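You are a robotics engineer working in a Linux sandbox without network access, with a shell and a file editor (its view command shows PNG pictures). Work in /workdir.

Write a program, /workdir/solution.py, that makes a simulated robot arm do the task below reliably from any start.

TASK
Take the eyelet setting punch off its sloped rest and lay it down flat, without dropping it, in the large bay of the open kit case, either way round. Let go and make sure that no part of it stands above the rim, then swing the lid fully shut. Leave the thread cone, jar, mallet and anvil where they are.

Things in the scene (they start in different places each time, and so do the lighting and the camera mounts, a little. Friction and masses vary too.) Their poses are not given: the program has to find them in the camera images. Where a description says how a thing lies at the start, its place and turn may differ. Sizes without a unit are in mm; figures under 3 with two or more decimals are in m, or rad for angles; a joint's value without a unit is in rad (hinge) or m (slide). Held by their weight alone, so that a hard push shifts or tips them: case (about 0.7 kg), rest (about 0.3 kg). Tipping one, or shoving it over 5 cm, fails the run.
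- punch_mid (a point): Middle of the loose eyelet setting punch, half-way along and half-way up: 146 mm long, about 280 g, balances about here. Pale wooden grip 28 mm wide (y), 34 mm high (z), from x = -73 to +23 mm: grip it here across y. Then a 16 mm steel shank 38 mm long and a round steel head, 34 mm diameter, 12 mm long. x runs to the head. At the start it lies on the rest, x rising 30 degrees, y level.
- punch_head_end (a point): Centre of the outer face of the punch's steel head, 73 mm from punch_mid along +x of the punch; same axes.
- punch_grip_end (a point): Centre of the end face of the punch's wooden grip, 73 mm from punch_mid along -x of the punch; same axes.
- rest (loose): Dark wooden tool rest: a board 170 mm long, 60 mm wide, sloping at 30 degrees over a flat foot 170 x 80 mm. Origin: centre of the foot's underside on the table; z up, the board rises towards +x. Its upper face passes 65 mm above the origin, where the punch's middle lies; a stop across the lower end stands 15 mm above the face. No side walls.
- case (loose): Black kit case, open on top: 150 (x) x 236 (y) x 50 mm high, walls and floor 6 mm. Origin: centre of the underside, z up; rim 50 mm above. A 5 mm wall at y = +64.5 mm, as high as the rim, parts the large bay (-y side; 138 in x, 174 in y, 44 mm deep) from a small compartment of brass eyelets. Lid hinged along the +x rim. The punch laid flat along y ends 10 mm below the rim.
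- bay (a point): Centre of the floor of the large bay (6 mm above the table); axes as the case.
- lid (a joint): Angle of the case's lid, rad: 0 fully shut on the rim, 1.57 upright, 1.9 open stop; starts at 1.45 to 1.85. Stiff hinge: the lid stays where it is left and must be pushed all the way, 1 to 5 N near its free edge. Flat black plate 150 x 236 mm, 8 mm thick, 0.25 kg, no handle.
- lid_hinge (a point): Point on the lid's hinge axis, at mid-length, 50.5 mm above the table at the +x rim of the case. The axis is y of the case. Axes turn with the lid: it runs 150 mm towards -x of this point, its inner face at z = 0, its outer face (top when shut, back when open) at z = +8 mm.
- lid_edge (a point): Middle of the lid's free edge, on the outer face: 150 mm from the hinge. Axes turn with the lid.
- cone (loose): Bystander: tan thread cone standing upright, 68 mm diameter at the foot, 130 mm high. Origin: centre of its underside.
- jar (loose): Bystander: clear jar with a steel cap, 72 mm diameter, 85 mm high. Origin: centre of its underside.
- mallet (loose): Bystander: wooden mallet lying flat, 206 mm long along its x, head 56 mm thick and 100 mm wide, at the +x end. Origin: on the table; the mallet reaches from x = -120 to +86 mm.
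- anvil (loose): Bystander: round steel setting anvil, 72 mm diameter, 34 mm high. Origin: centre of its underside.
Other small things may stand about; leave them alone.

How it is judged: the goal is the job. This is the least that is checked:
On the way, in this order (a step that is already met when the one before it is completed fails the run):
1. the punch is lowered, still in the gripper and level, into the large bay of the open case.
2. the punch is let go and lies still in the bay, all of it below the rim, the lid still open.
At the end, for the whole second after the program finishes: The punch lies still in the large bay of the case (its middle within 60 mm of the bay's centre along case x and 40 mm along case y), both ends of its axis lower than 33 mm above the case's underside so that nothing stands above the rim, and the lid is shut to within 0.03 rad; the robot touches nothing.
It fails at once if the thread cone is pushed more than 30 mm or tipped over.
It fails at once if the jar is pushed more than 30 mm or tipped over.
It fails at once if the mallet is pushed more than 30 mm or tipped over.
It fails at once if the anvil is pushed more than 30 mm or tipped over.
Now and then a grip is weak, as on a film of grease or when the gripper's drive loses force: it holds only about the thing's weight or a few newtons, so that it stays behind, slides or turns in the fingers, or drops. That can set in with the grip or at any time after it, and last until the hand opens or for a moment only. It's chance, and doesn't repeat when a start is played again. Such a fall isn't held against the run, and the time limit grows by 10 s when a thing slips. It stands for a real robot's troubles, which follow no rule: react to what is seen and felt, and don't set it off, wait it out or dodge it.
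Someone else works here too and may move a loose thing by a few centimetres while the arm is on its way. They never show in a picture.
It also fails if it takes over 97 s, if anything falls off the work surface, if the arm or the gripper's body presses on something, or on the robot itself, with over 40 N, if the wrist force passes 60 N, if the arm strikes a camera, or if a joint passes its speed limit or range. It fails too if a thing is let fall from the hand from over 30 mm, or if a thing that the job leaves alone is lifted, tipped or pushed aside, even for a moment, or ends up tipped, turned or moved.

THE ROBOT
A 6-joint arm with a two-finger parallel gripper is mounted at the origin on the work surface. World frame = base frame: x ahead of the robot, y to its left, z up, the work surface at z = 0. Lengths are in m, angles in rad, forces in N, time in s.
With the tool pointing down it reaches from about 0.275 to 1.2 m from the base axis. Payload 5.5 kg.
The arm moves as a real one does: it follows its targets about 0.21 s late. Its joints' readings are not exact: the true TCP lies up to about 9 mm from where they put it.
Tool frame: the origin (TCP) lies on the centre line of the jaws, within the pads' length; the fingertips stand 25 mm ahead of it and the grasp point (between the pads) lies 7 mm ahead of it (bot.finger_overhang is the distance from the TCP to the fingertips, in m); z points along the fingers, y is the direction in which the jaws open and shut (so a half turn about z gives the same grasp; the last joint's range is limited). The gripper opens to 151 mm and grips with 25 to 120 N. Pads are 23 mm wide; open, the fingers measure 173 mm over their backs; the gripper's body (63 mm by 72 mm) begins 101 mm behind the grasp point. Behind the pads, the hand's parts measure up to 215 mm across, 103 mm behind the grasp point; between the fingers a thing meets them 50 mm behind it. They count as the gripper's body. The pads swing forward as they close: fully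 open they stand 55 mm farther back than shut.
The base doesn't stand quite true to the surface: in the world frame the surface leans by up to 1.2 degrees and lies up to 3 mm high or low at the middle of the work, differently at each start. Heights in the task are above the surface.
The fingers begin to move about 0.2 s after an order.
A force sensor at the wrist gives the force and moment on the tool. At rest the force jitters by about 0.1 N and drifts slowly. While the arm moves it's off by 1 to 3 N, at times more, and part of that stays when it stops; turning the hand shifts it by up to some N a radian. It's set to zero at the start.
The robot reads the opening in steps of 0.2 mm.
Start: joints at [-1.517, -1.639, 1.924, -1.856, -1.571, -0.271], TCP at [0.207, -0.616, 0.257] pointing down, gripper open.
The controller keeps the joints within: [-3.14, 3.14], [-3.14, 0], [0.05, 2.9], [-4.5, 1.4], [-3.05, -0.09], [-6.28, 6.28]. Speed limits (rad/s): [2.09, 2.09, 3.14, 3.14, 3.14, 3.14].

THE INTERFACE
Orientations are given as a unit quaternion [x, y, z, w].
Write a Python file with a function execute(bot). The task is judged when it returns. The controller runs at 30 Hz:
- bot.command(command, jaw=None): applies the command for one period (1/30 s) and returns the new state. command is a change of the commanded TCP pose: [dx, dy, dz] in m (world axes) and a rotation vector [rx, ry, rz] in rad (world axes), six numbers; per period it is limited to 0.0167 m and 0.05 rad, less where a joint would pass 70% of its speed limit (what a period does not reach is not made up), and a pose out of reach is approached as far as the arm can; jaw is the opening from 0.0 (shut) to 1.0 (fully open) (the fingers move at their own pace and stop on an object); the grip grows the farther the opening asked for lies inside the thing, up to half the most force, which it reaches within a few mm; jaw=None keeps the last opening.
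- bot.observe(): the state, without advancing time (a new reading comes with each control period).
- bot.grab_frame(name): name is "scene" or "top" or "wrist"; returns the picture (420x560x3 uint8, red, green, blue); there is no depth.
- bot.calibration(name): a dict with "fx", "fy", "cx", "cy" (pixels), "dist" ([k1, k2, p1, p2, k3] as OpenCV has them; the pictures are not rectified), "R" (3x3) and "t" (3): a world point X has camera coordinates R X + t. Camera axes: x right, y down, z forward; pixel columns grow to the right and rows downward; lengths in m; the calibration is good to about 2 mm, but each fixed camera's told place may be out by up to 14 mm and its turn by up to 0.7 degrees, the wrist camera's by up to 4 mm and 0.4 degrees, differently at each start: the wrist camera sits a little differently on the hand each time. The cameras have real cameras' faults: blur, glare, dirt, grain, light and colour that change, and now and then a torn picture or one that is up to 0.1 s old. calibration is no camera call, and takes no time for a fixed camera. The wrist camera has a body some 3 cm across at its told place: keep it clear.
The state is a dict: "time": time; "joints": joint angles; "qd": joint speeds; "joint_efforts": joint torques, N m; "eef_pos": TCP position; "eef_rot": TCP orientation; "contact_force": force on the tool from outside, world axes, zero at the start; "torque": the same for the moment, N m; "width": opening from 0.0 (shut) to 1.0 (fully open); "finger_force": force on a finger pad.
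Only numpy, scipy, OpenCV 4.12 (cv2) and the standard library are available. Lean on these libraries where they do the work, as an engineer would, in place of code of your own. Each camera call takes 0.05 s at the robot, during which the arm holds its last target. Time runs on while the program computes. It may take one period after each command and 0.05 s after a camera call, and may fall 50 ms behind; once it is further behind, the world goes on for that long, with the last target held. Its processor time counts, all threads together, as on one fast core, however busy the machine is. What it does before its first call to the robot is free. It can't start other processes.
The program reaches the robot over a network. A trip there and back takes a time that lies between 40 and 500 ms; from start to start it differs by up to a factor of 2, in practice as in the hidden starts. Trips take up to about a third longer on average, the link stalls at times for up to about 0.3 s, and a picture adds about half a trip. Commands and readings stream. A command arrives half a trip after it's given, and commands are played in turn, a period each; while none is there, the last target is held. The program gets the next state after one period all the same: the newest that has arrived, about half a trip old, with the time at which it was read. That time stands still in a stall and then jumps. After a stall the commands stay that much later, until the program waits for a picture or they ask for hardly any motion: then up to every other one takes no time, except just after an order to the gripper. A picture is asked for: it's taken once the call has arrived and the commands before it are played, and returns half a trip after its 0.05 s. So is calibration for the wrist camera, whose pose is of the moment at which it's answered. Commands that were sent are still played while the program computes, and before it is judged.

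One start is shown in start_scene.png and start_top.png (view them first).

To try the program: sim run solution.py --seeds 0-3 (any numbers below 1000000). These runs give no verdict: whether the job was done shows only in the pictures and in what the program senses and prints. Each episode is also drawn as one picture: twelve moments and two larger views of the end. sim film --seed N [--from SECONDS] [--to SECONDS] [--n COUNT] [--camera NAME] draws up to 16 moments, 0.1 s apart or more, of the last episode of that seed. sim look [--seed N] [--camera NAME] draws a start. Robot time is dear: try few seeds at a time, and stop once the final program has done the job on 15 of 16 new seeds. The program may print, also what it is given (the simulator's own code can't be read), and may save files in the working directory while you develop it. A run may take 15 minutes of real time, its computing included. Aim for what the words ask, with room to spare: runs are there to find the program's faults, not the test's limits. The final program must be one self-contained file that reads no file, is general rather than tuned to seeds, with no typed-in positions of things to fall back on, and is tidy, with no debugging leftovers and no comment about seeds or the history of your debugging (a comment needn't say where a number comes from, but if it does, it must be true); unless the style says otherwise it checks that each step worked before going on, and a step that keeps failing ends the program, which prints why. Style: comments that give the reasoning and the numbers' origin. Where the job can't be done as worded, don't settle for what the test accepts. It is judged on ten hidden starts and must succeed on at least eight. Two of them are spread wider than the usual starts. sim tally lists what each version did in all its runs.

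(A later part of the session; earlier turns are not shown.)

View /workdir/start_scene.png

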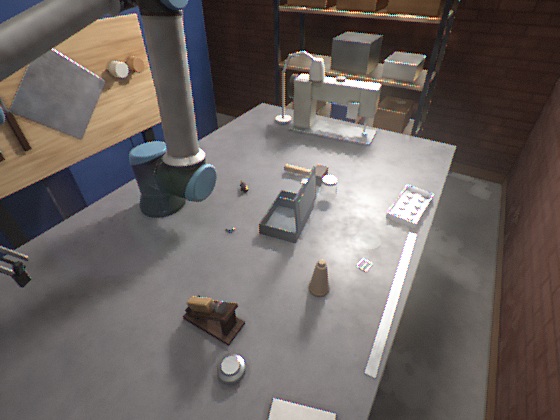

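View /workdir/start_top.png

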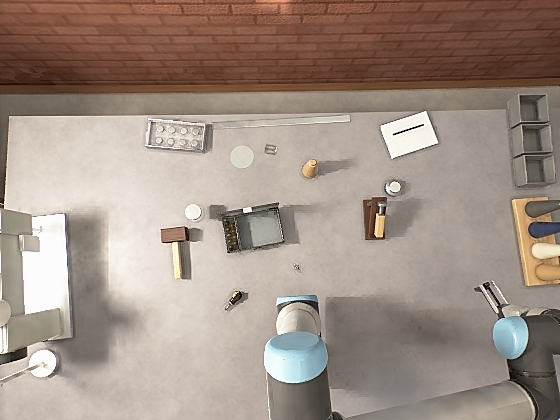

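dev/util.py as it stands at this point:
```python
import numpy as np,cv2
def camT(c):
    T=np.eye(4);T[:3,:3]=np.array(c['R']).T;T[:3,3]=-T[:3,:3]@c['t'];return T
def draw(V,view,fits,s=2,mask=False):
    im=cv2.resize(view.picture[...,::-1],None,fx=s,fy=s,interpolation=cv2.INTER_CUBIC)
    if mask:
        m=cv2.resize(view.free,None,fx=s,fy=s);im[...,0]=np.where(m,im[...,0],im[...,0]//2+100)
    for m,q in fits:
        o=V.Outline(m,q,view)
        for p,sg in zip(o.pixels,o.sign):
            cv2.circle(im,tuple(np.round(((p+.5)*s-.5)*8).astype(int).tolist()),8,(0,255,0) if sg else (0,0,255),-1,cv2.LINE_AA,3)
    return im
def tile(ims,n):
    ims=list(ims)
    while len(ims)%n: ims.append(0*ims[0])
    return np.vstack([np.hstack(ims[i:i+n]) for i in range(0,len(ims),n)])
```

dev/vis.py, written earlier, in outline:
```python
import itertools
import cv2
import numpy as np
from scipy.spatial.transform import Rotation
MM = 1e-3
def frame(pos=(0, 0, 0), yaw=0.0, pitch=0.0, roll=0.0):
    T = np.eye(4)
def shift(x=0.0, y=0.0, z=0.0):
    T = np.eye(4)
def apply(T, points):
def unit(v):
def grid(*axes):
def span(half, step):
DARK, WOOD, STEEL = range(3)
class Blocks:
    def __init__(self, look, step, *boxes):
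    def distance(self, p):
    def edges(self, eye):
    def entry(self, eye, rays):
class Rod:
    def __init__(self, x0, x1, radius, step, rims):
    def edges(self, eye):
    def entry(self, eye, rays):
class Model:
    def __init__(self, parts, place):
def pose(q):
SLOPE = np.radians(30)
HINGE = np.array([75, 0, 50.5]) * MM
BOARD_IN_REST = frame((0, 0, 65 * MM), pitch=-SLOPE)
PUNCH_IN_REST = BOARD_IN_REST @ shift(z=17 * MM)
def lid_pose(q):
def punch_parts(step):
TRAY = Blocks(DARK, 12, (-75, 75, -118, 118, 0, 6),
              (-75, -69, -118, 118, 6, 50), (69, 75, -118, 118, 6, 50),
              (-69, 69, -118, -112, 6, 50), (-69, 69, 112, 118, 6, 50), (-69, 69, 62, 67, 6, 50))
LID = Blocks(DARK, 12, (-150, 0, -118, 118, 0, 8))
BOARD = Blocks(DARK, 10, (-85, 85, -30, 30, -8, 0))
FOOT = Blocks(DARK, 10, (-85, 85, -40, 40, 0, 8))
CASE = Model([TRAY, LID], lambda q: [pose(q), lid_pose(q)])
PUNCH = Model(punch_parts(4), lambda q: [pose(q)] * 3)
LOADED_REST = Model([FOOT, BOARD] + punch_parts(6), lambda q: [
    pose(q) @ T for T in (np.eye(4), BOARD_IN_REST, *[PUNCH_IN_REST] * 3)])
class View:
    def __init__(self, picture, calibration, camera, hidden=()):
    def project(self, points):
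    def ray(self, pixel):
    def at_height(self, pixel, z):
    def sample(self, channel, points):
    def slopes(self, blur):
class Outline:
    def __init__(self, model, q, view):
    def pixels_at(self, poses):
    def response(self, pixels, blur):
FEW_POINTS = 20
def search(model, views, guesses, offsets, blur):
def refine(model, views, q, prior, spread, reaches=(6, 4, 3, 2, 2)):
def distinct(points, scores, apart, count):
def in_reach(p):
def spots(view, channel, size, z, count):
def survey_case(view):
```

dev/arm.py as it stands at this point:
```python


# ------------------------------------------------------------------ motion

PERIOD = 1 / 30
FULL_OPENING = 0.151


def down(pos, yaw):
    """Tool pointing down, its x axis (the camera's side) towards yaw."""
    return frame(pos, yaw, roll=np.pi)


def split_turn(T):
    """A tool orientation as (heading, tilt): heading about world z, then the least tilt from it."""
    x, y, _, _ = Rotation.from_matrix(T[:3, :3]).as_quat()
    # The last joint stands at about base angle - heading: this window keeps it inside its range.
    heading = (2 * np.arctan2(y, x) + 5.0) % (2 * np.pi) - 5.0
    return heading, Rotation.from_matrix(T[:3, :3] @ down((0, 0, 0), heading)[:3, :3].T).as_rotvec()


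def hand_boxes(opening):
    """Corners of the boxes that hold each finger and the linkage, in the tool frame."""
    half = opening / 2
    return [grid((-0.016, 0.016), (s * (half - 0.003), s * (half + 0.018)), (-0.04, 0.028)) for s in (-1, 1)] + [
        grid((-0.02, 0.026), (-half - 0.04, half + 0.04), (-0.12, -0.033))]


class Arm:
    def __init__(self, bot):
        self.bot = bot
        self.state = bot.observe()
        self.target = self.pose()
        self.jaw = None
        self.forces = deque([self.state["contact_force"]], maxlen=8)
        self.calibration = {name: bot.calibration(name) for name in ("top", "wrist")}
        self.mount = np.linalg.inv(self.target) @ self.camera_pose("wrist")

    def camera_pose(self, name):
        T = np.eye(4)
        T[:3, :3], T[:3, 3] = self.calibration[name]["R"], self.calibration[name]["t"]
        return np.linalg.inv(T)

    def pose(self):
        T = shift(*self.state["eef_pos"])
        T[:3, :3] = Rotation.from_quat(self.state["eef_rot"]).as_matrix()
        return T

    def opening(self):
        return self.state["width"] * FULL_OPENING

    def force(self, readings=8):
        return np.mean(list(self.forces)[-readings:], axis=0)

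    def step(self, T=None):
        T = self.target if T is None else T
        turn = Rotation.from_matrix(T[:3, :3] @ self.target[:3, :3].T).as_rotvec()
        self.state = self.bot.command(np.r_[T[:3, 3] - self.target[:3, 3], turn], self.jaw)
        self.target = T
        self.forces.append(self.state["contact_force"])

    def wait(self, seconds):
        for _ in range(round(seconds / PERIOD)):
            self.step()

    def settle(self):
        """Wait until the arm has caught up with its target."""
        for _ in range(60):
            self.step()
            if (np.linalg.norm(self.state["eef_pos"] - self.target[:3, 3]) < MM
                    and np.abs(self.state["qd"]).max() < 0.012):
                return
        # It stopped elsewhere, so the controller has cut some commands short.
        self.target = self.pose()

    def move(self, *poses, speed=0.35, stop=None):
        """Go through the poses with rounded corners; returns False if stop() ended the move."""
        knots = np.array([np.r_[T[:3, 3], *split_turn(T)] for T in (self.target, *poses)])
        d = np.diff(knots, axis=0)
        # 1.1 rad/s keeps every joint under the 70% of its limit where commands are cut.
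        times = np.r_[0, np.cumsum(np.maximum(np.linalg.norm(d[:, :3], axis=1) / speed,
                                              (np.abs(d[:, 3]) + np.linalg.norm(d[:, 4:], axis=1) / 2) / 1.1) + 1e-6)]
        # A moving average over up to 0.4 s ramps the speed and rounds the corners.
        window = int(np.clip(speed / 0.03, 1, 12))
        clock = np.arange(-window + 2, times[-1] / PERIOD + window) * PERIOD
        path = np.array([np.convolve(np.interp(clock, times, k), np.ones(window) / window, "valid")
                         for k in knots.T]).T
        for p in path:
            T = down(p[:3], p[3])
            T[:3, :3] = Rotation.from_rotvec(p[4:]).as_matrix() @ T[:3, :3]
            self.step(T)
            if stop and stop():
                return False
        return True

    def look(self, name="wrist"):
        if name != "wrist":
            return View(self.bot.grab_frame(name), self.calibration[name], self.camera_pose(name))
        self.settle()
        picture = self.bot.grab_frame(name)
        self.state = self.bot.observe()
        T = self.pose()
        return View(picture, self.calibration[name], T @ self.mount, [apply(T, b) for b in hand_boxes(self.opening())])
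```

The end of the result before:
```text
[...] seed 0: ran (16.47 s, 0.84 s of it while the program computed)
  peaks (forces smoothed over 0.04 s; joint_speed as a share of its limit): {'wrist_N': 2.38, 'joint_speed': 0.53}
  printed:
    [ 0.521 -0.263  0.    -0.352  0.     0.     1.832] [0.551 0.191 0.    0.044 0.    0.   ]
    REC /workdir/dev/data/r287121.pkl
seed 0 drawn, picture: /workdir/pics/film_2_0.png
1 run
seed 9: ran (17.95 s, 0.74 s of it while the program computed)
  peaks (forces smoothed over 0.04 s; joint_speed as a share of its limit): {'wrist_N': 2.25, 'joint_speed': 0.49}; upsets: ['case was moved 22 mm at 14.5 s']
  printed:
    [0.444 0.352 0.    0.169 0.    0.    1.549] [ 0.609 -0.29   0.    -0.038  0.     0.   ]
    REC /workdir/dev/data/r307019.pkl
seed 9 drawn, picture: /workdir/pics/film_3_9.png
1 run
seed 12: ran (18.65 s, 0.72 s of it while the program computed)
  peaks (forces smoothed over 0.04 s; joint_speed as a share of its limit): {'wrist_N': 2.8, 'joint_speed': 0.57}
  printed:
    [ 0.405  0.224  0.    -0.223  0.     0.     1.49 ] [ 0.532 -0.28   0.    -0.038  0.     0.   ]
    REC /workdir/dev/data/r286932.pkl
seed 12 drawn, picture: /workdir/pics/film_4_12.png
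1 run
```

```bash
cd /workdir; cat > dev/show.py <<'E'
import sys,pickle;sys.path.insert(0,'dev')
import numpy as np,cv2,vis as V
from util import *
ims=[]
for f in sys.argv[1:]:
    r=pickle.load(open(f'dev/data/r{f}.pkl','rb'))
    for t,a in r['views'][1:]: ims.append(draw(V,V.View(*a),[],1,True))
cv2.imwrite('m1.png',tile(ims,3))
r=pickle.load(open(f'dev/data/r{sys.argv[1]}.pkl','rb'))
cv2.imwrite('m2.png',tile([draw(V,V.View(*r['views'][i][1]),[],3)[:800,400:1300] for i in (2,3,4,1)],2))
E
python3 dev/show.py 287121 307019 286932
```

View /workdir/m1.png

View /workdir/m2.png

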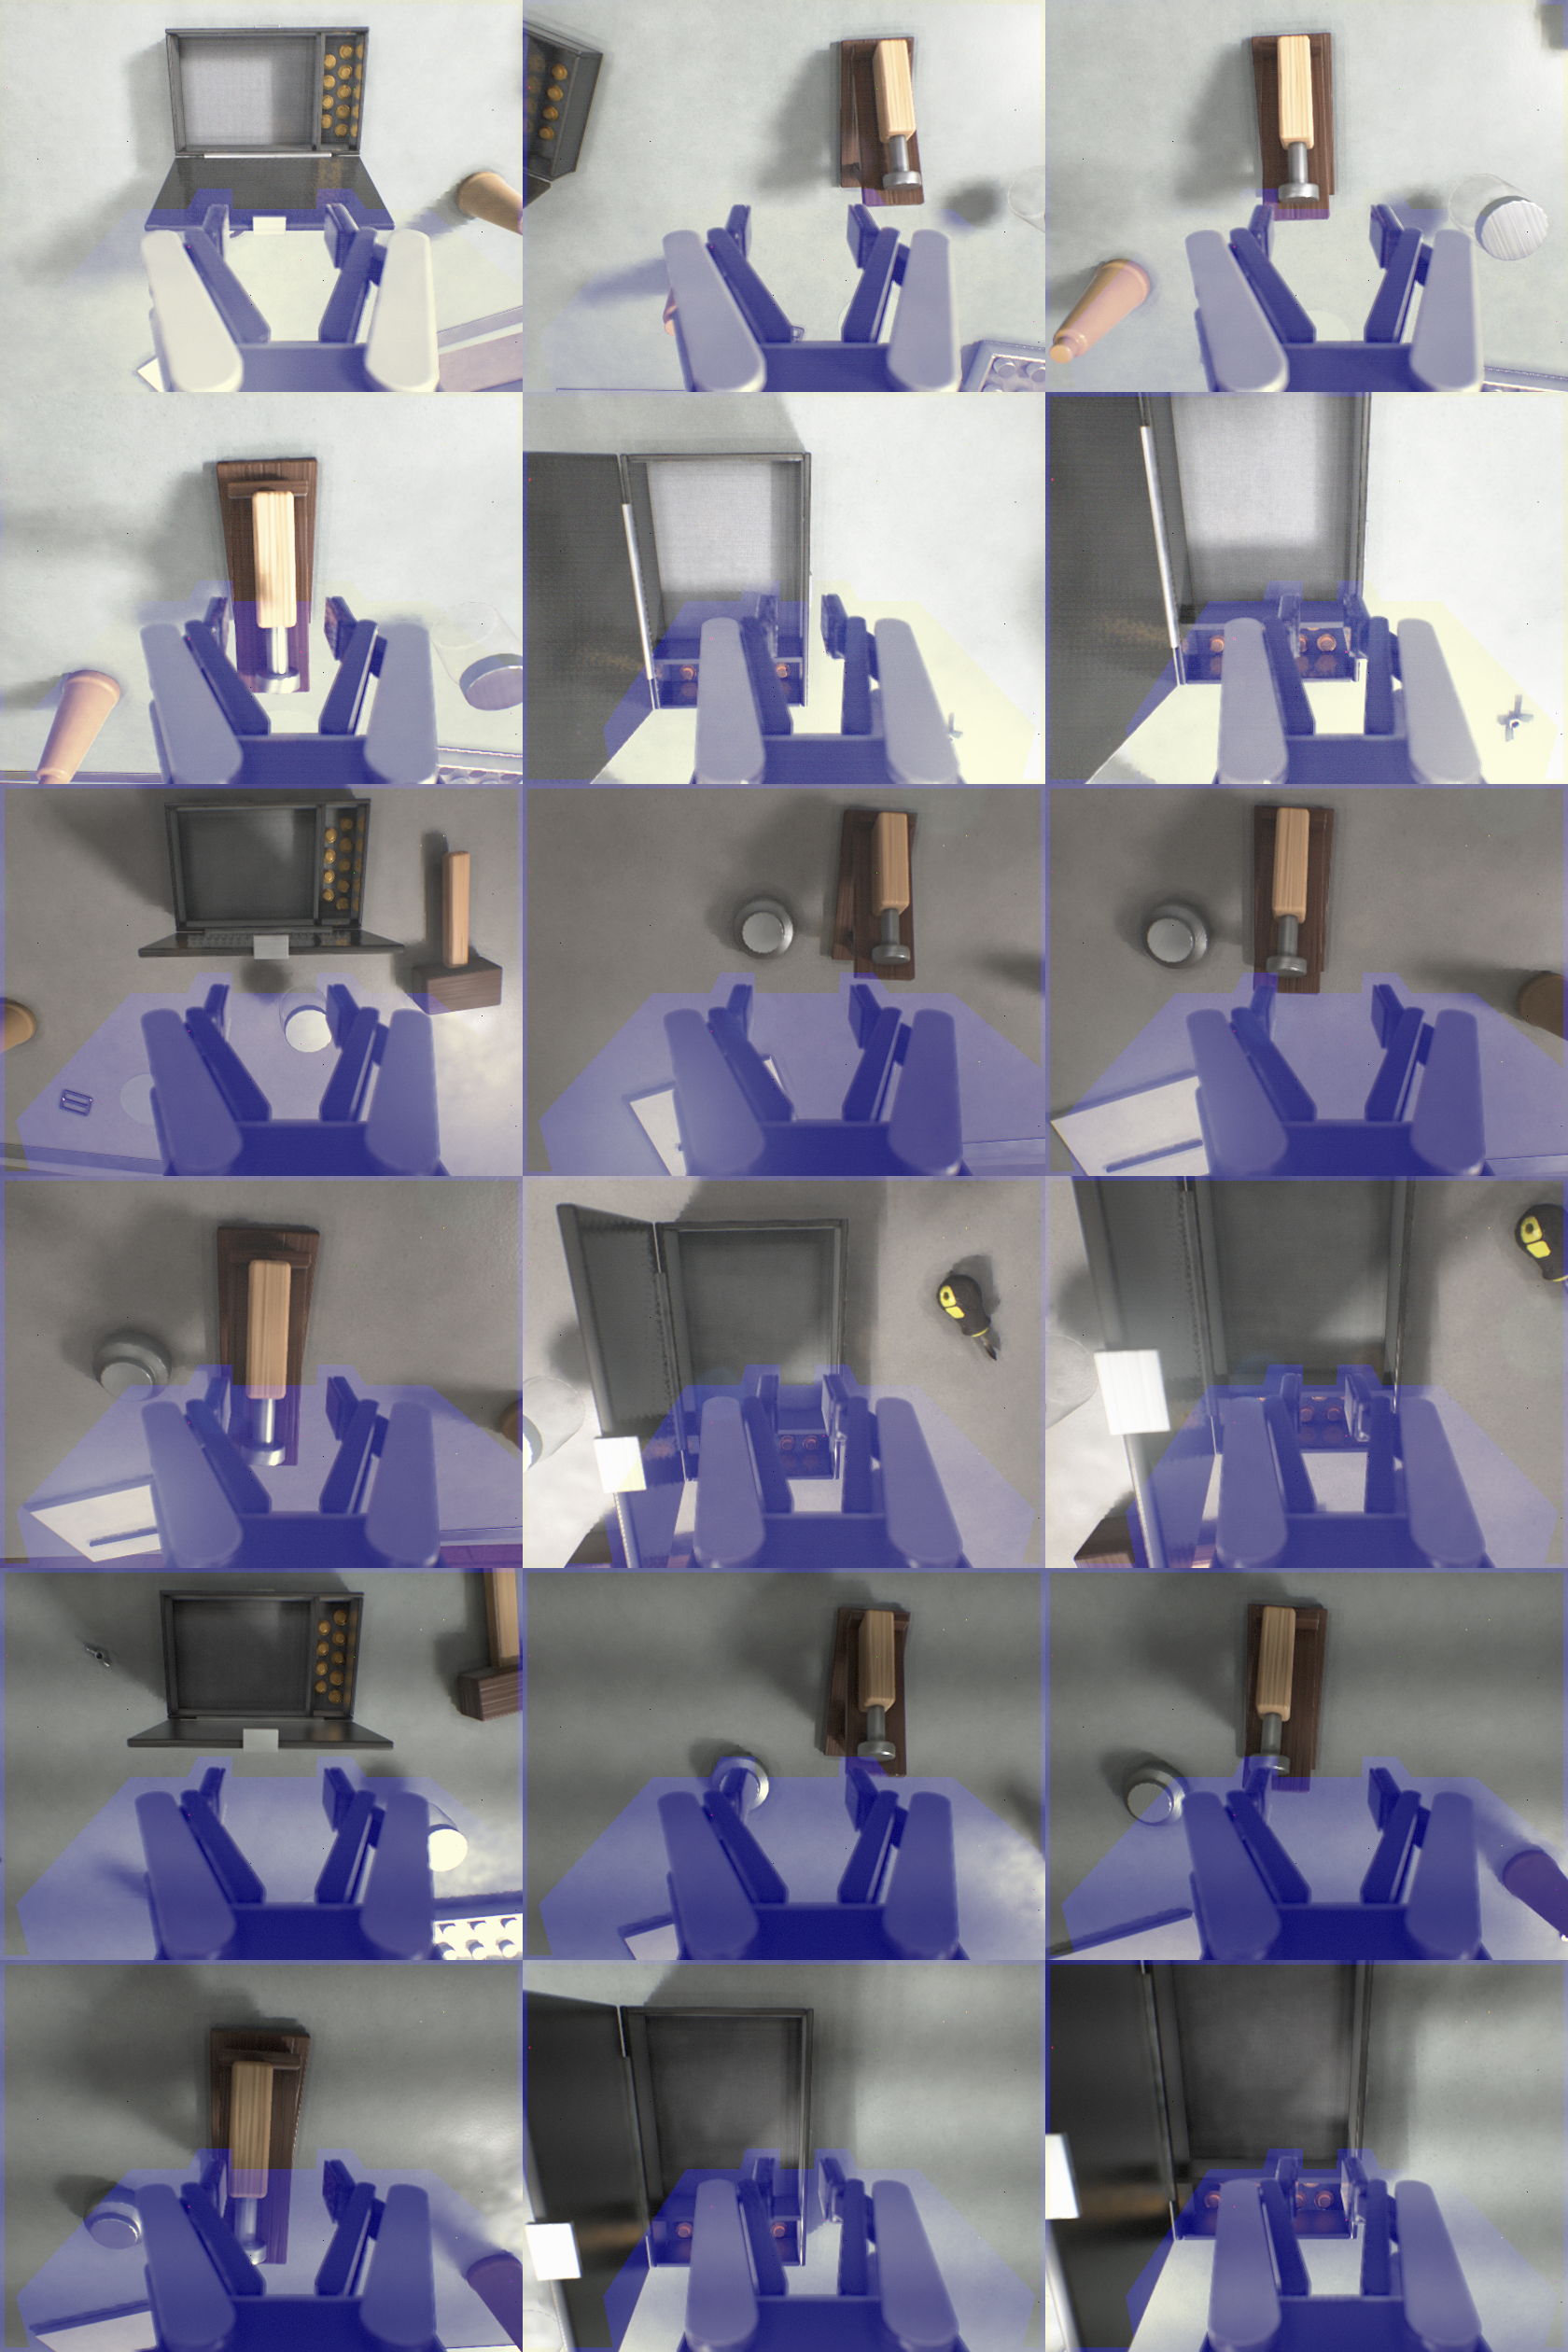

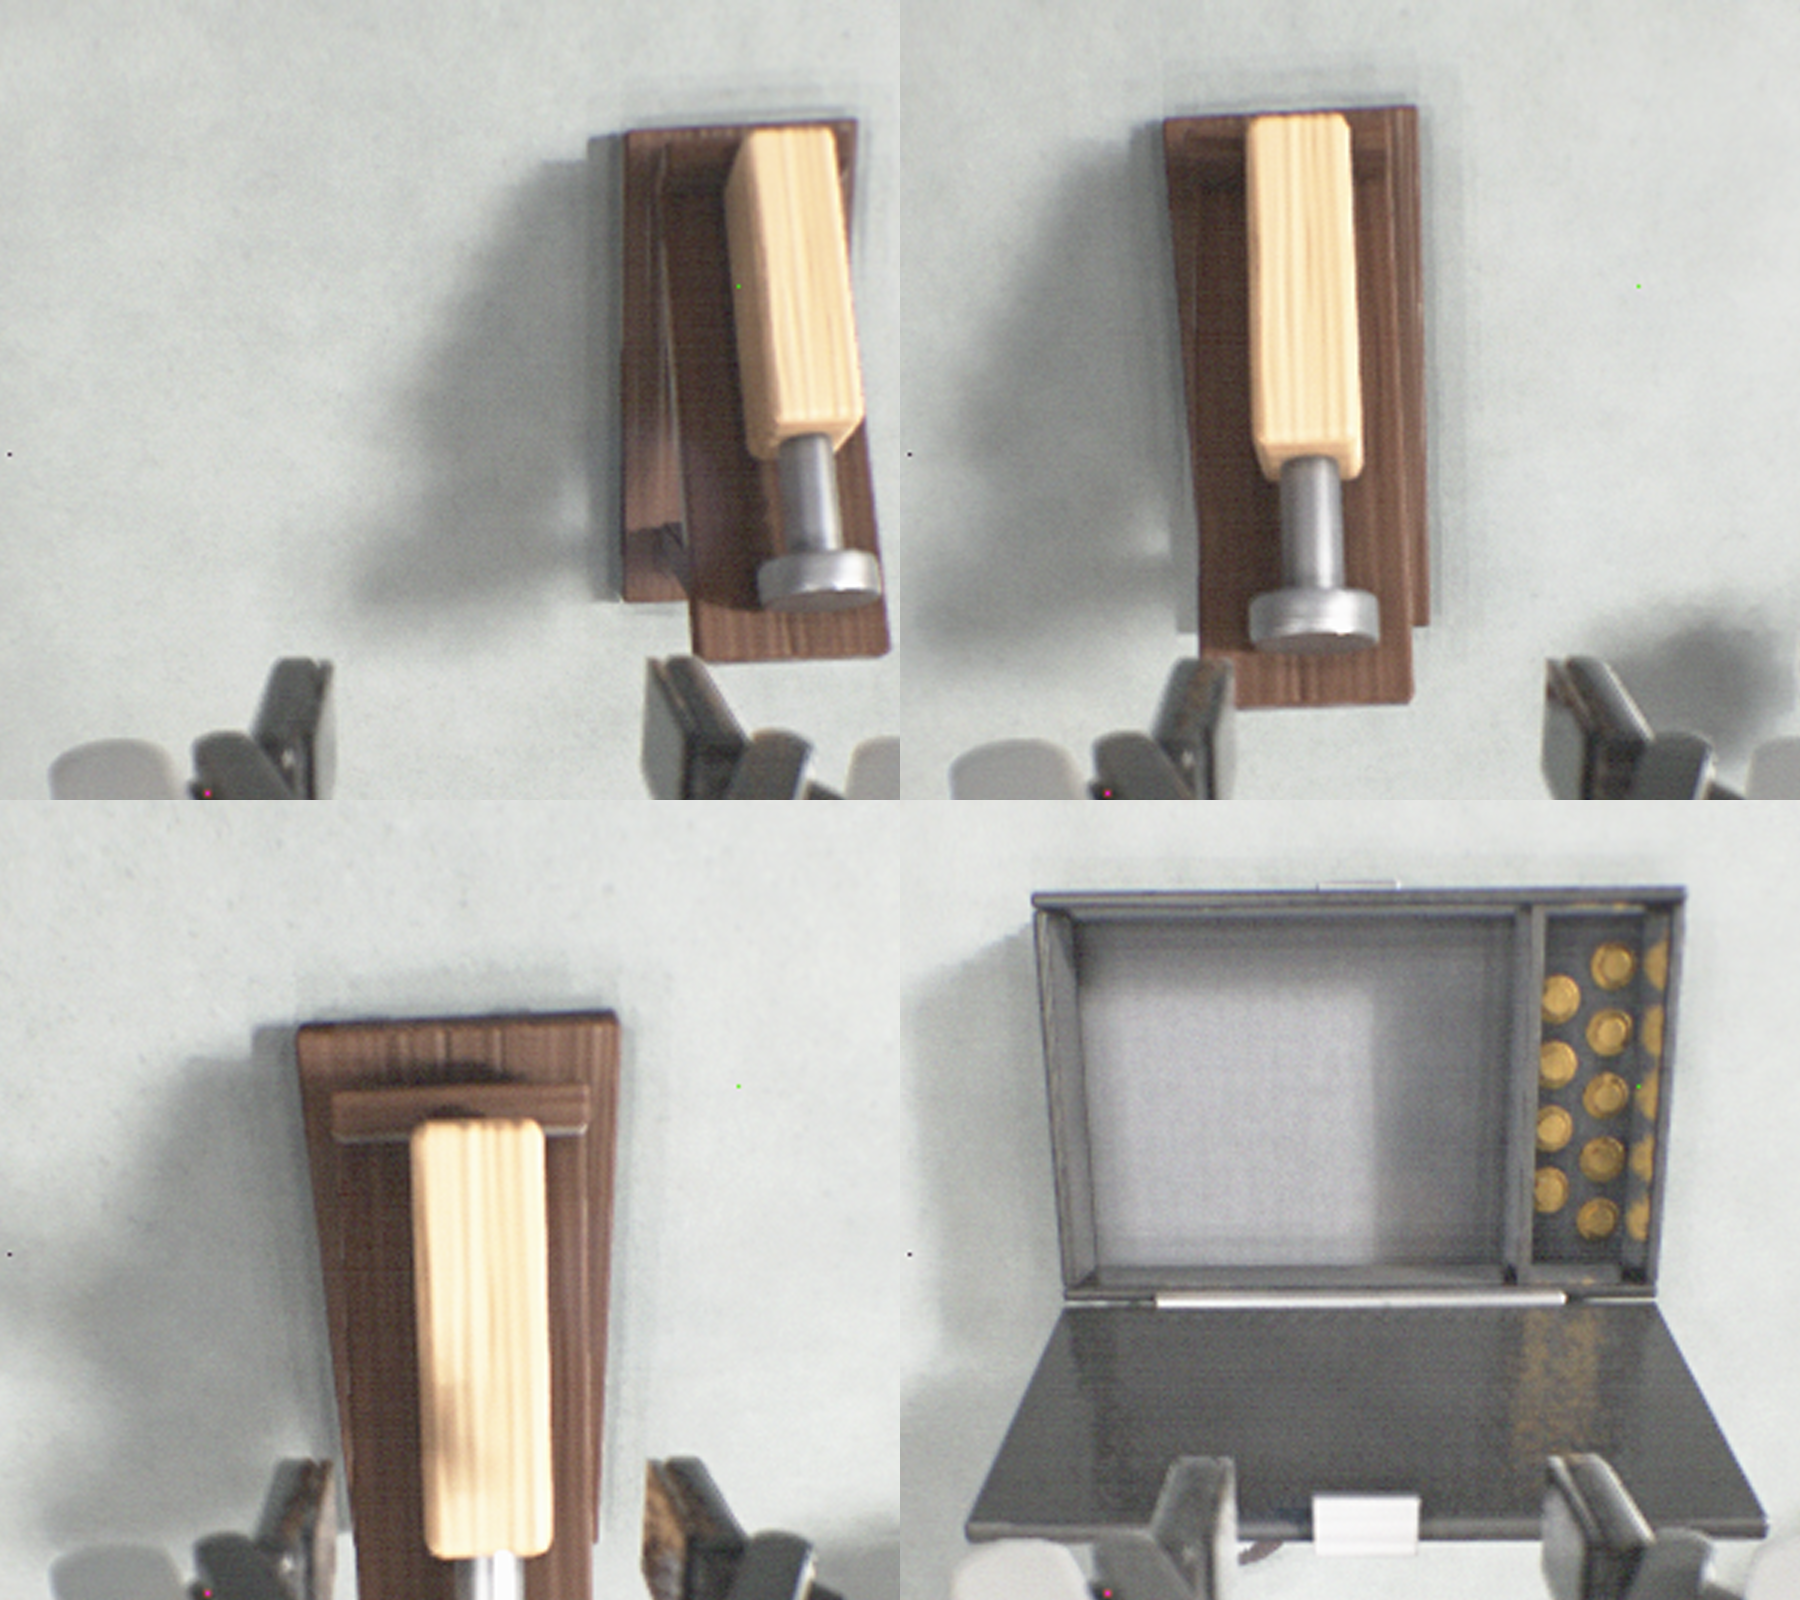

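```bash
cd /workdir; python3 - <<'E'
s=open('dev/arm.py').read()
a=s.index('def hand_boxes');b=s.index('class Arm')
s=s[:a]+'''def hand_hulls(opening):
    """Corners of convex hulls round the fingers, their links and the palm, in the tool frame.

    Sized from the hand's outline in the wrist picture, with a few mm to spare.
    """
    half = opening / 2
    finger = grid((-0.015, 0.015), (half - 0.003, half + 0.016), (-0.04, 0.027))
    links = np.vstack([grid((-0.02, 0.02), (half - 0.003, half + 0.042), (-0.032, -0.06)),
                       grid((-0.022, 0.022), (0.005, 0.045), (-0.11,))])
    palm = grid((-0.022, 0.022), (-0.045, 0.045), (-0.105, -0.14))
    return [finger, finger * [1, -1, 1], links, links * [1, -1, 1], palm]


'''+s[b:].replace('hand_boxes','hand_hulls')
open('dev/arm.py','w').write(s)
E
cat > dev/tw.py <<'E'
import sys,pickle,time;sys.path.insert(0,'dev')
import numpy as np,cv2,vis as V
from vis import *
from util import *
exec(open('dev/arm.py').read())
np.set_printoptions(precision=4,suppress=True,linewidth=200)
ims=[];ims2=[]
for f in sys.argv[1:]:
    r=pickle.load(open(f'dev/data/r{f}.pkl','rb'))
    vs=[View(*r['views'][0][1])]
    for t,a in r['views'][1:]:
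        s=min(r['log'],key=lambda l:abs(l[0]['time']-t))
        vs.append(View(*a[:3],[apply(s[1],h) for h in hand_hulls(s[0]['width']*.151)]))
    case=survey_case(vs[0])[0][1];rest=survey_rest(vs[0])[0][1]
    def fc(v,q,sp):
        t=time.process_time()
        fs=search(CASE,[v],[q+[0,0,0,y,0,0,l] for y in span(.15,.05) for l in ((-.08,0,.08) if sp[6]>.05 else (0,))],grid(span(.06,.005),span(.06,.005),[0]),2.5)
        out=sorted([refine(CASE,[v],x[1],q,sp) for x in fs[:3]],key=lambda x:-x[0])
        print('case %.2f'%(time.process_time()-t),[round(x[0],2) for x in out],out[0][1]);return out[0][1]
    print(f,case)
    c=fc(vs[1],case,(.05,.05,.01,.2,0,0,.1));ims.append(draw(V,vs[1],[(CASE,c)],1,1))
    for i in(5,6):
        c2=fc(vs[i],c,(.05,.05,.002,.2,0,0,.02));ims.append(draw(V,vs[i],[(CASE,c2)],1,1))
    T=pose(rest)@PUNCH_IN_REST;p=np.r_[T[:3,3],rest[3],-SLOPE,0];print(p)
    for ii in([2],[3],[4],[2,3],[2,4],[2,3,4]):
        t=time.process_time();v=[vs[i] for i in ii]
        fs=search(PUNCH,v,[p+[0,0,0,y,0,0] for y in span(.2,.1)],grid(span(.05,.004),span(.05,.004),[0]),2.5)
        s,q=refine(PUNCH,v,fs[0][1],p,(.05,.05,.015,.2,.03 if len(ii)==1 else .3,.02),(6,4,3,3,2,2,2))
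        print(ii,'%.2f %.2f'%(time.process_time()-t,s),q)
    s,rq=refine(LOADED_REST,vs[2:5],np.r_[(pose(q)@np.linalg.inv(PUNCH_IN_REST))[:3,3],q[3],0,0],rest,(.05,.05,.015,.2,0,0));print('rest',s,rq,(pose(rq)@PUNCH_IN_REST)[:3,3])
    for i in(2,3,4): ims2.append(draw(V,vs[i],[(PUNCH,q)] if f!=sys.argv[1] else [(LOADED_REST,rq)],2,1)[:640,400:950])
cv2.imwrite('m1.png',tile(ims,3));cv2.imwrite('m2.png',tile(ims2,3))
E
export OMP_NUM_THREADS=1; python3 dev/tw.py 287121 307019 286932
```

View /workdir/m1.png

View /workdir/m2.png

```text
287121 [ 0.5208 -0.263   0.     -0.3517  0.      0.      1.8321]
case 0.27 [np.float64(0.51), np.float64(0.51), np.float64(0.49)] [ 0.5342 -0.2688 -0.0001 -0.348   0.      0.      1.7979]
case 0.12 [np.float64(0.46), np.float64(0.37), np.float64(0.35)] [ 0.5349 -0.2679  0.0015 -0.3467  0.      0.      1.7979]
case 0.11 [np.float64(0.39), np.float64(0.34), np.float64(0.33)] [ 0.5345 -0.2685  0.0011 -0.348   0.      0.      1.7985]
[ 0.5422  0.1902  0.0797  0.0442 -0.5236  0.    ]
[2] 0.06 0.44 [ 0.5491  0.1939  0.0819  0.0806 -0.5127  0.0044]
[3] 0.06 0.36 [ 0.548   0.1928  0.0854  0.0825 -0.5277  0.0003]
[4] 0.06 0.27 [ 0.555   0.1912  0.0703  0.0611 -0.5244 -0.0002]
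[2, 3] 0.07 0.43 [ 0.5484  0.1929  0.0845  0.0799 -0.5201  0.0072]
[2, 4] 0.05 0.34 [ 0.5488  0.1928  0.0844  0.0853 -0.513   0.0091]
[2, 3, 4] 0.07 0.35 [ 0.5485  0.1929  0.0844  0.0821 -0.517   0.0122]
rest 0.3649392130035894 [0.5574 0.1922 0.0073 0.0595 0.     0.    ] [0.5489 0.1917 0.087 ]
307019 [0.4441 0.3524 0.     0.1695 0.     0.     1.5488]
case 0.20 [np.float64(0.45), np.float64(0.42), np.float64(0.39)] [0.4462 0.3526 0.0019 0.1844 0.     0.     1.4677]
case 0.10 [np.float64(0.36), np.float64(0.33), np.float64(0.18)] [0.4275 0.338  0.0022 0.1855 0.     0.     1.4638]
case 0.10 [np.float64(0.3), np.float64(0.22), np.float64(0.18)] [0.4272 0.3396 0.0025 0.1825 0.     0.     1.4593]
[ 0.6005 -0.2893  0.0797 -0.0383 -0.5236  0.    ]
[2] 0.04 0.44 [ 0.5975 -0.2921  0.0817 -0.0754 -0.5129  0.0051]
[3] 0.04 0.48 [ 0.5968 -0.2924  0.0851 -0.0807 -0.5219 -0.0011]
[4] 0.04 0.47 [ 0.5952 -0.2943  0.0869 -0.0777 -0.5239 -0.0005]
[2, 3] 0.06 0.52 [ 0.5973 -0.2922  0.0819 -0.0793 -0.5034  0.0085]
[2, 4] 0.06 0.43 [ 0.5956 -0.2941  0.087  -0.0764 -0.5224  0.0054]
[2, 3, 4] 0.10 0.47 [ 0.597  -0.293   0.0843 -0.0795 -0.52    0.0125]
rest 0.47092229356962784 [ 0.6054 -0.2948  0.0056 -0.0861  0.      0.    ] [ 0.597  -0.2941  0.0853]
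286932 [ 0.4052  0.224   0.     -0.2235  0.      0.      1.4905]
case 0.17 [np.float64(0.48), np.float64(0.45), np.float64(0.4)] [ 0.4128  0.2136  0.0001 -0.2336  0.      0.      1.4769]
case 0.09 [np.float64(0.47), np.float64(0.32), np.float64(0.32)] [ 0.414   0.2122 -0.0015 -0.2398  0.      0.      1.4628]
case 0.11 [np.float64(0.38), np.float64(0.33), np.float64(0.3)] [ 0.4134  0.2137 -0.0005 -0.2471  0.      0.      1.4768]
[ 0.5235 -0.2798  0.0797 -0.0384 -0.5236  0.    ]
[2] 0.04 0.47 [ 0.5326 -0.2957  0.0819 -0.0907 -0.5228  0.0021]
[3] 0.03 0.53 [ 0.5313 -0.2973  0.0857 -0.0966 -0.5247 -0.0111]
[4] 0.03 0.47 [ 0.5274 -0.2983  0.0916 -0.093  -0.5252 -0.0009]
[2, 3] 0.05 0.52 [ 0.5313 -0.2971  0.087  -0.0943 -0.5402 -0.0062]
[2, 4] 0.04 0.47 [ 0.5293 -0.298   0.0903 -0.0875 -0.5213  0.0076]
[2, 3, 4] 0.07 0.48 [ 0.5312 -0.2975  0.0879 -0.0929 -0.5455  0.0057]
rest 0.3616248848012528 [ 0.5402 -0.2983  0.0077 -0.0915  0.      0.    ] [ 0.5317 -0.2975  0.0875]
```

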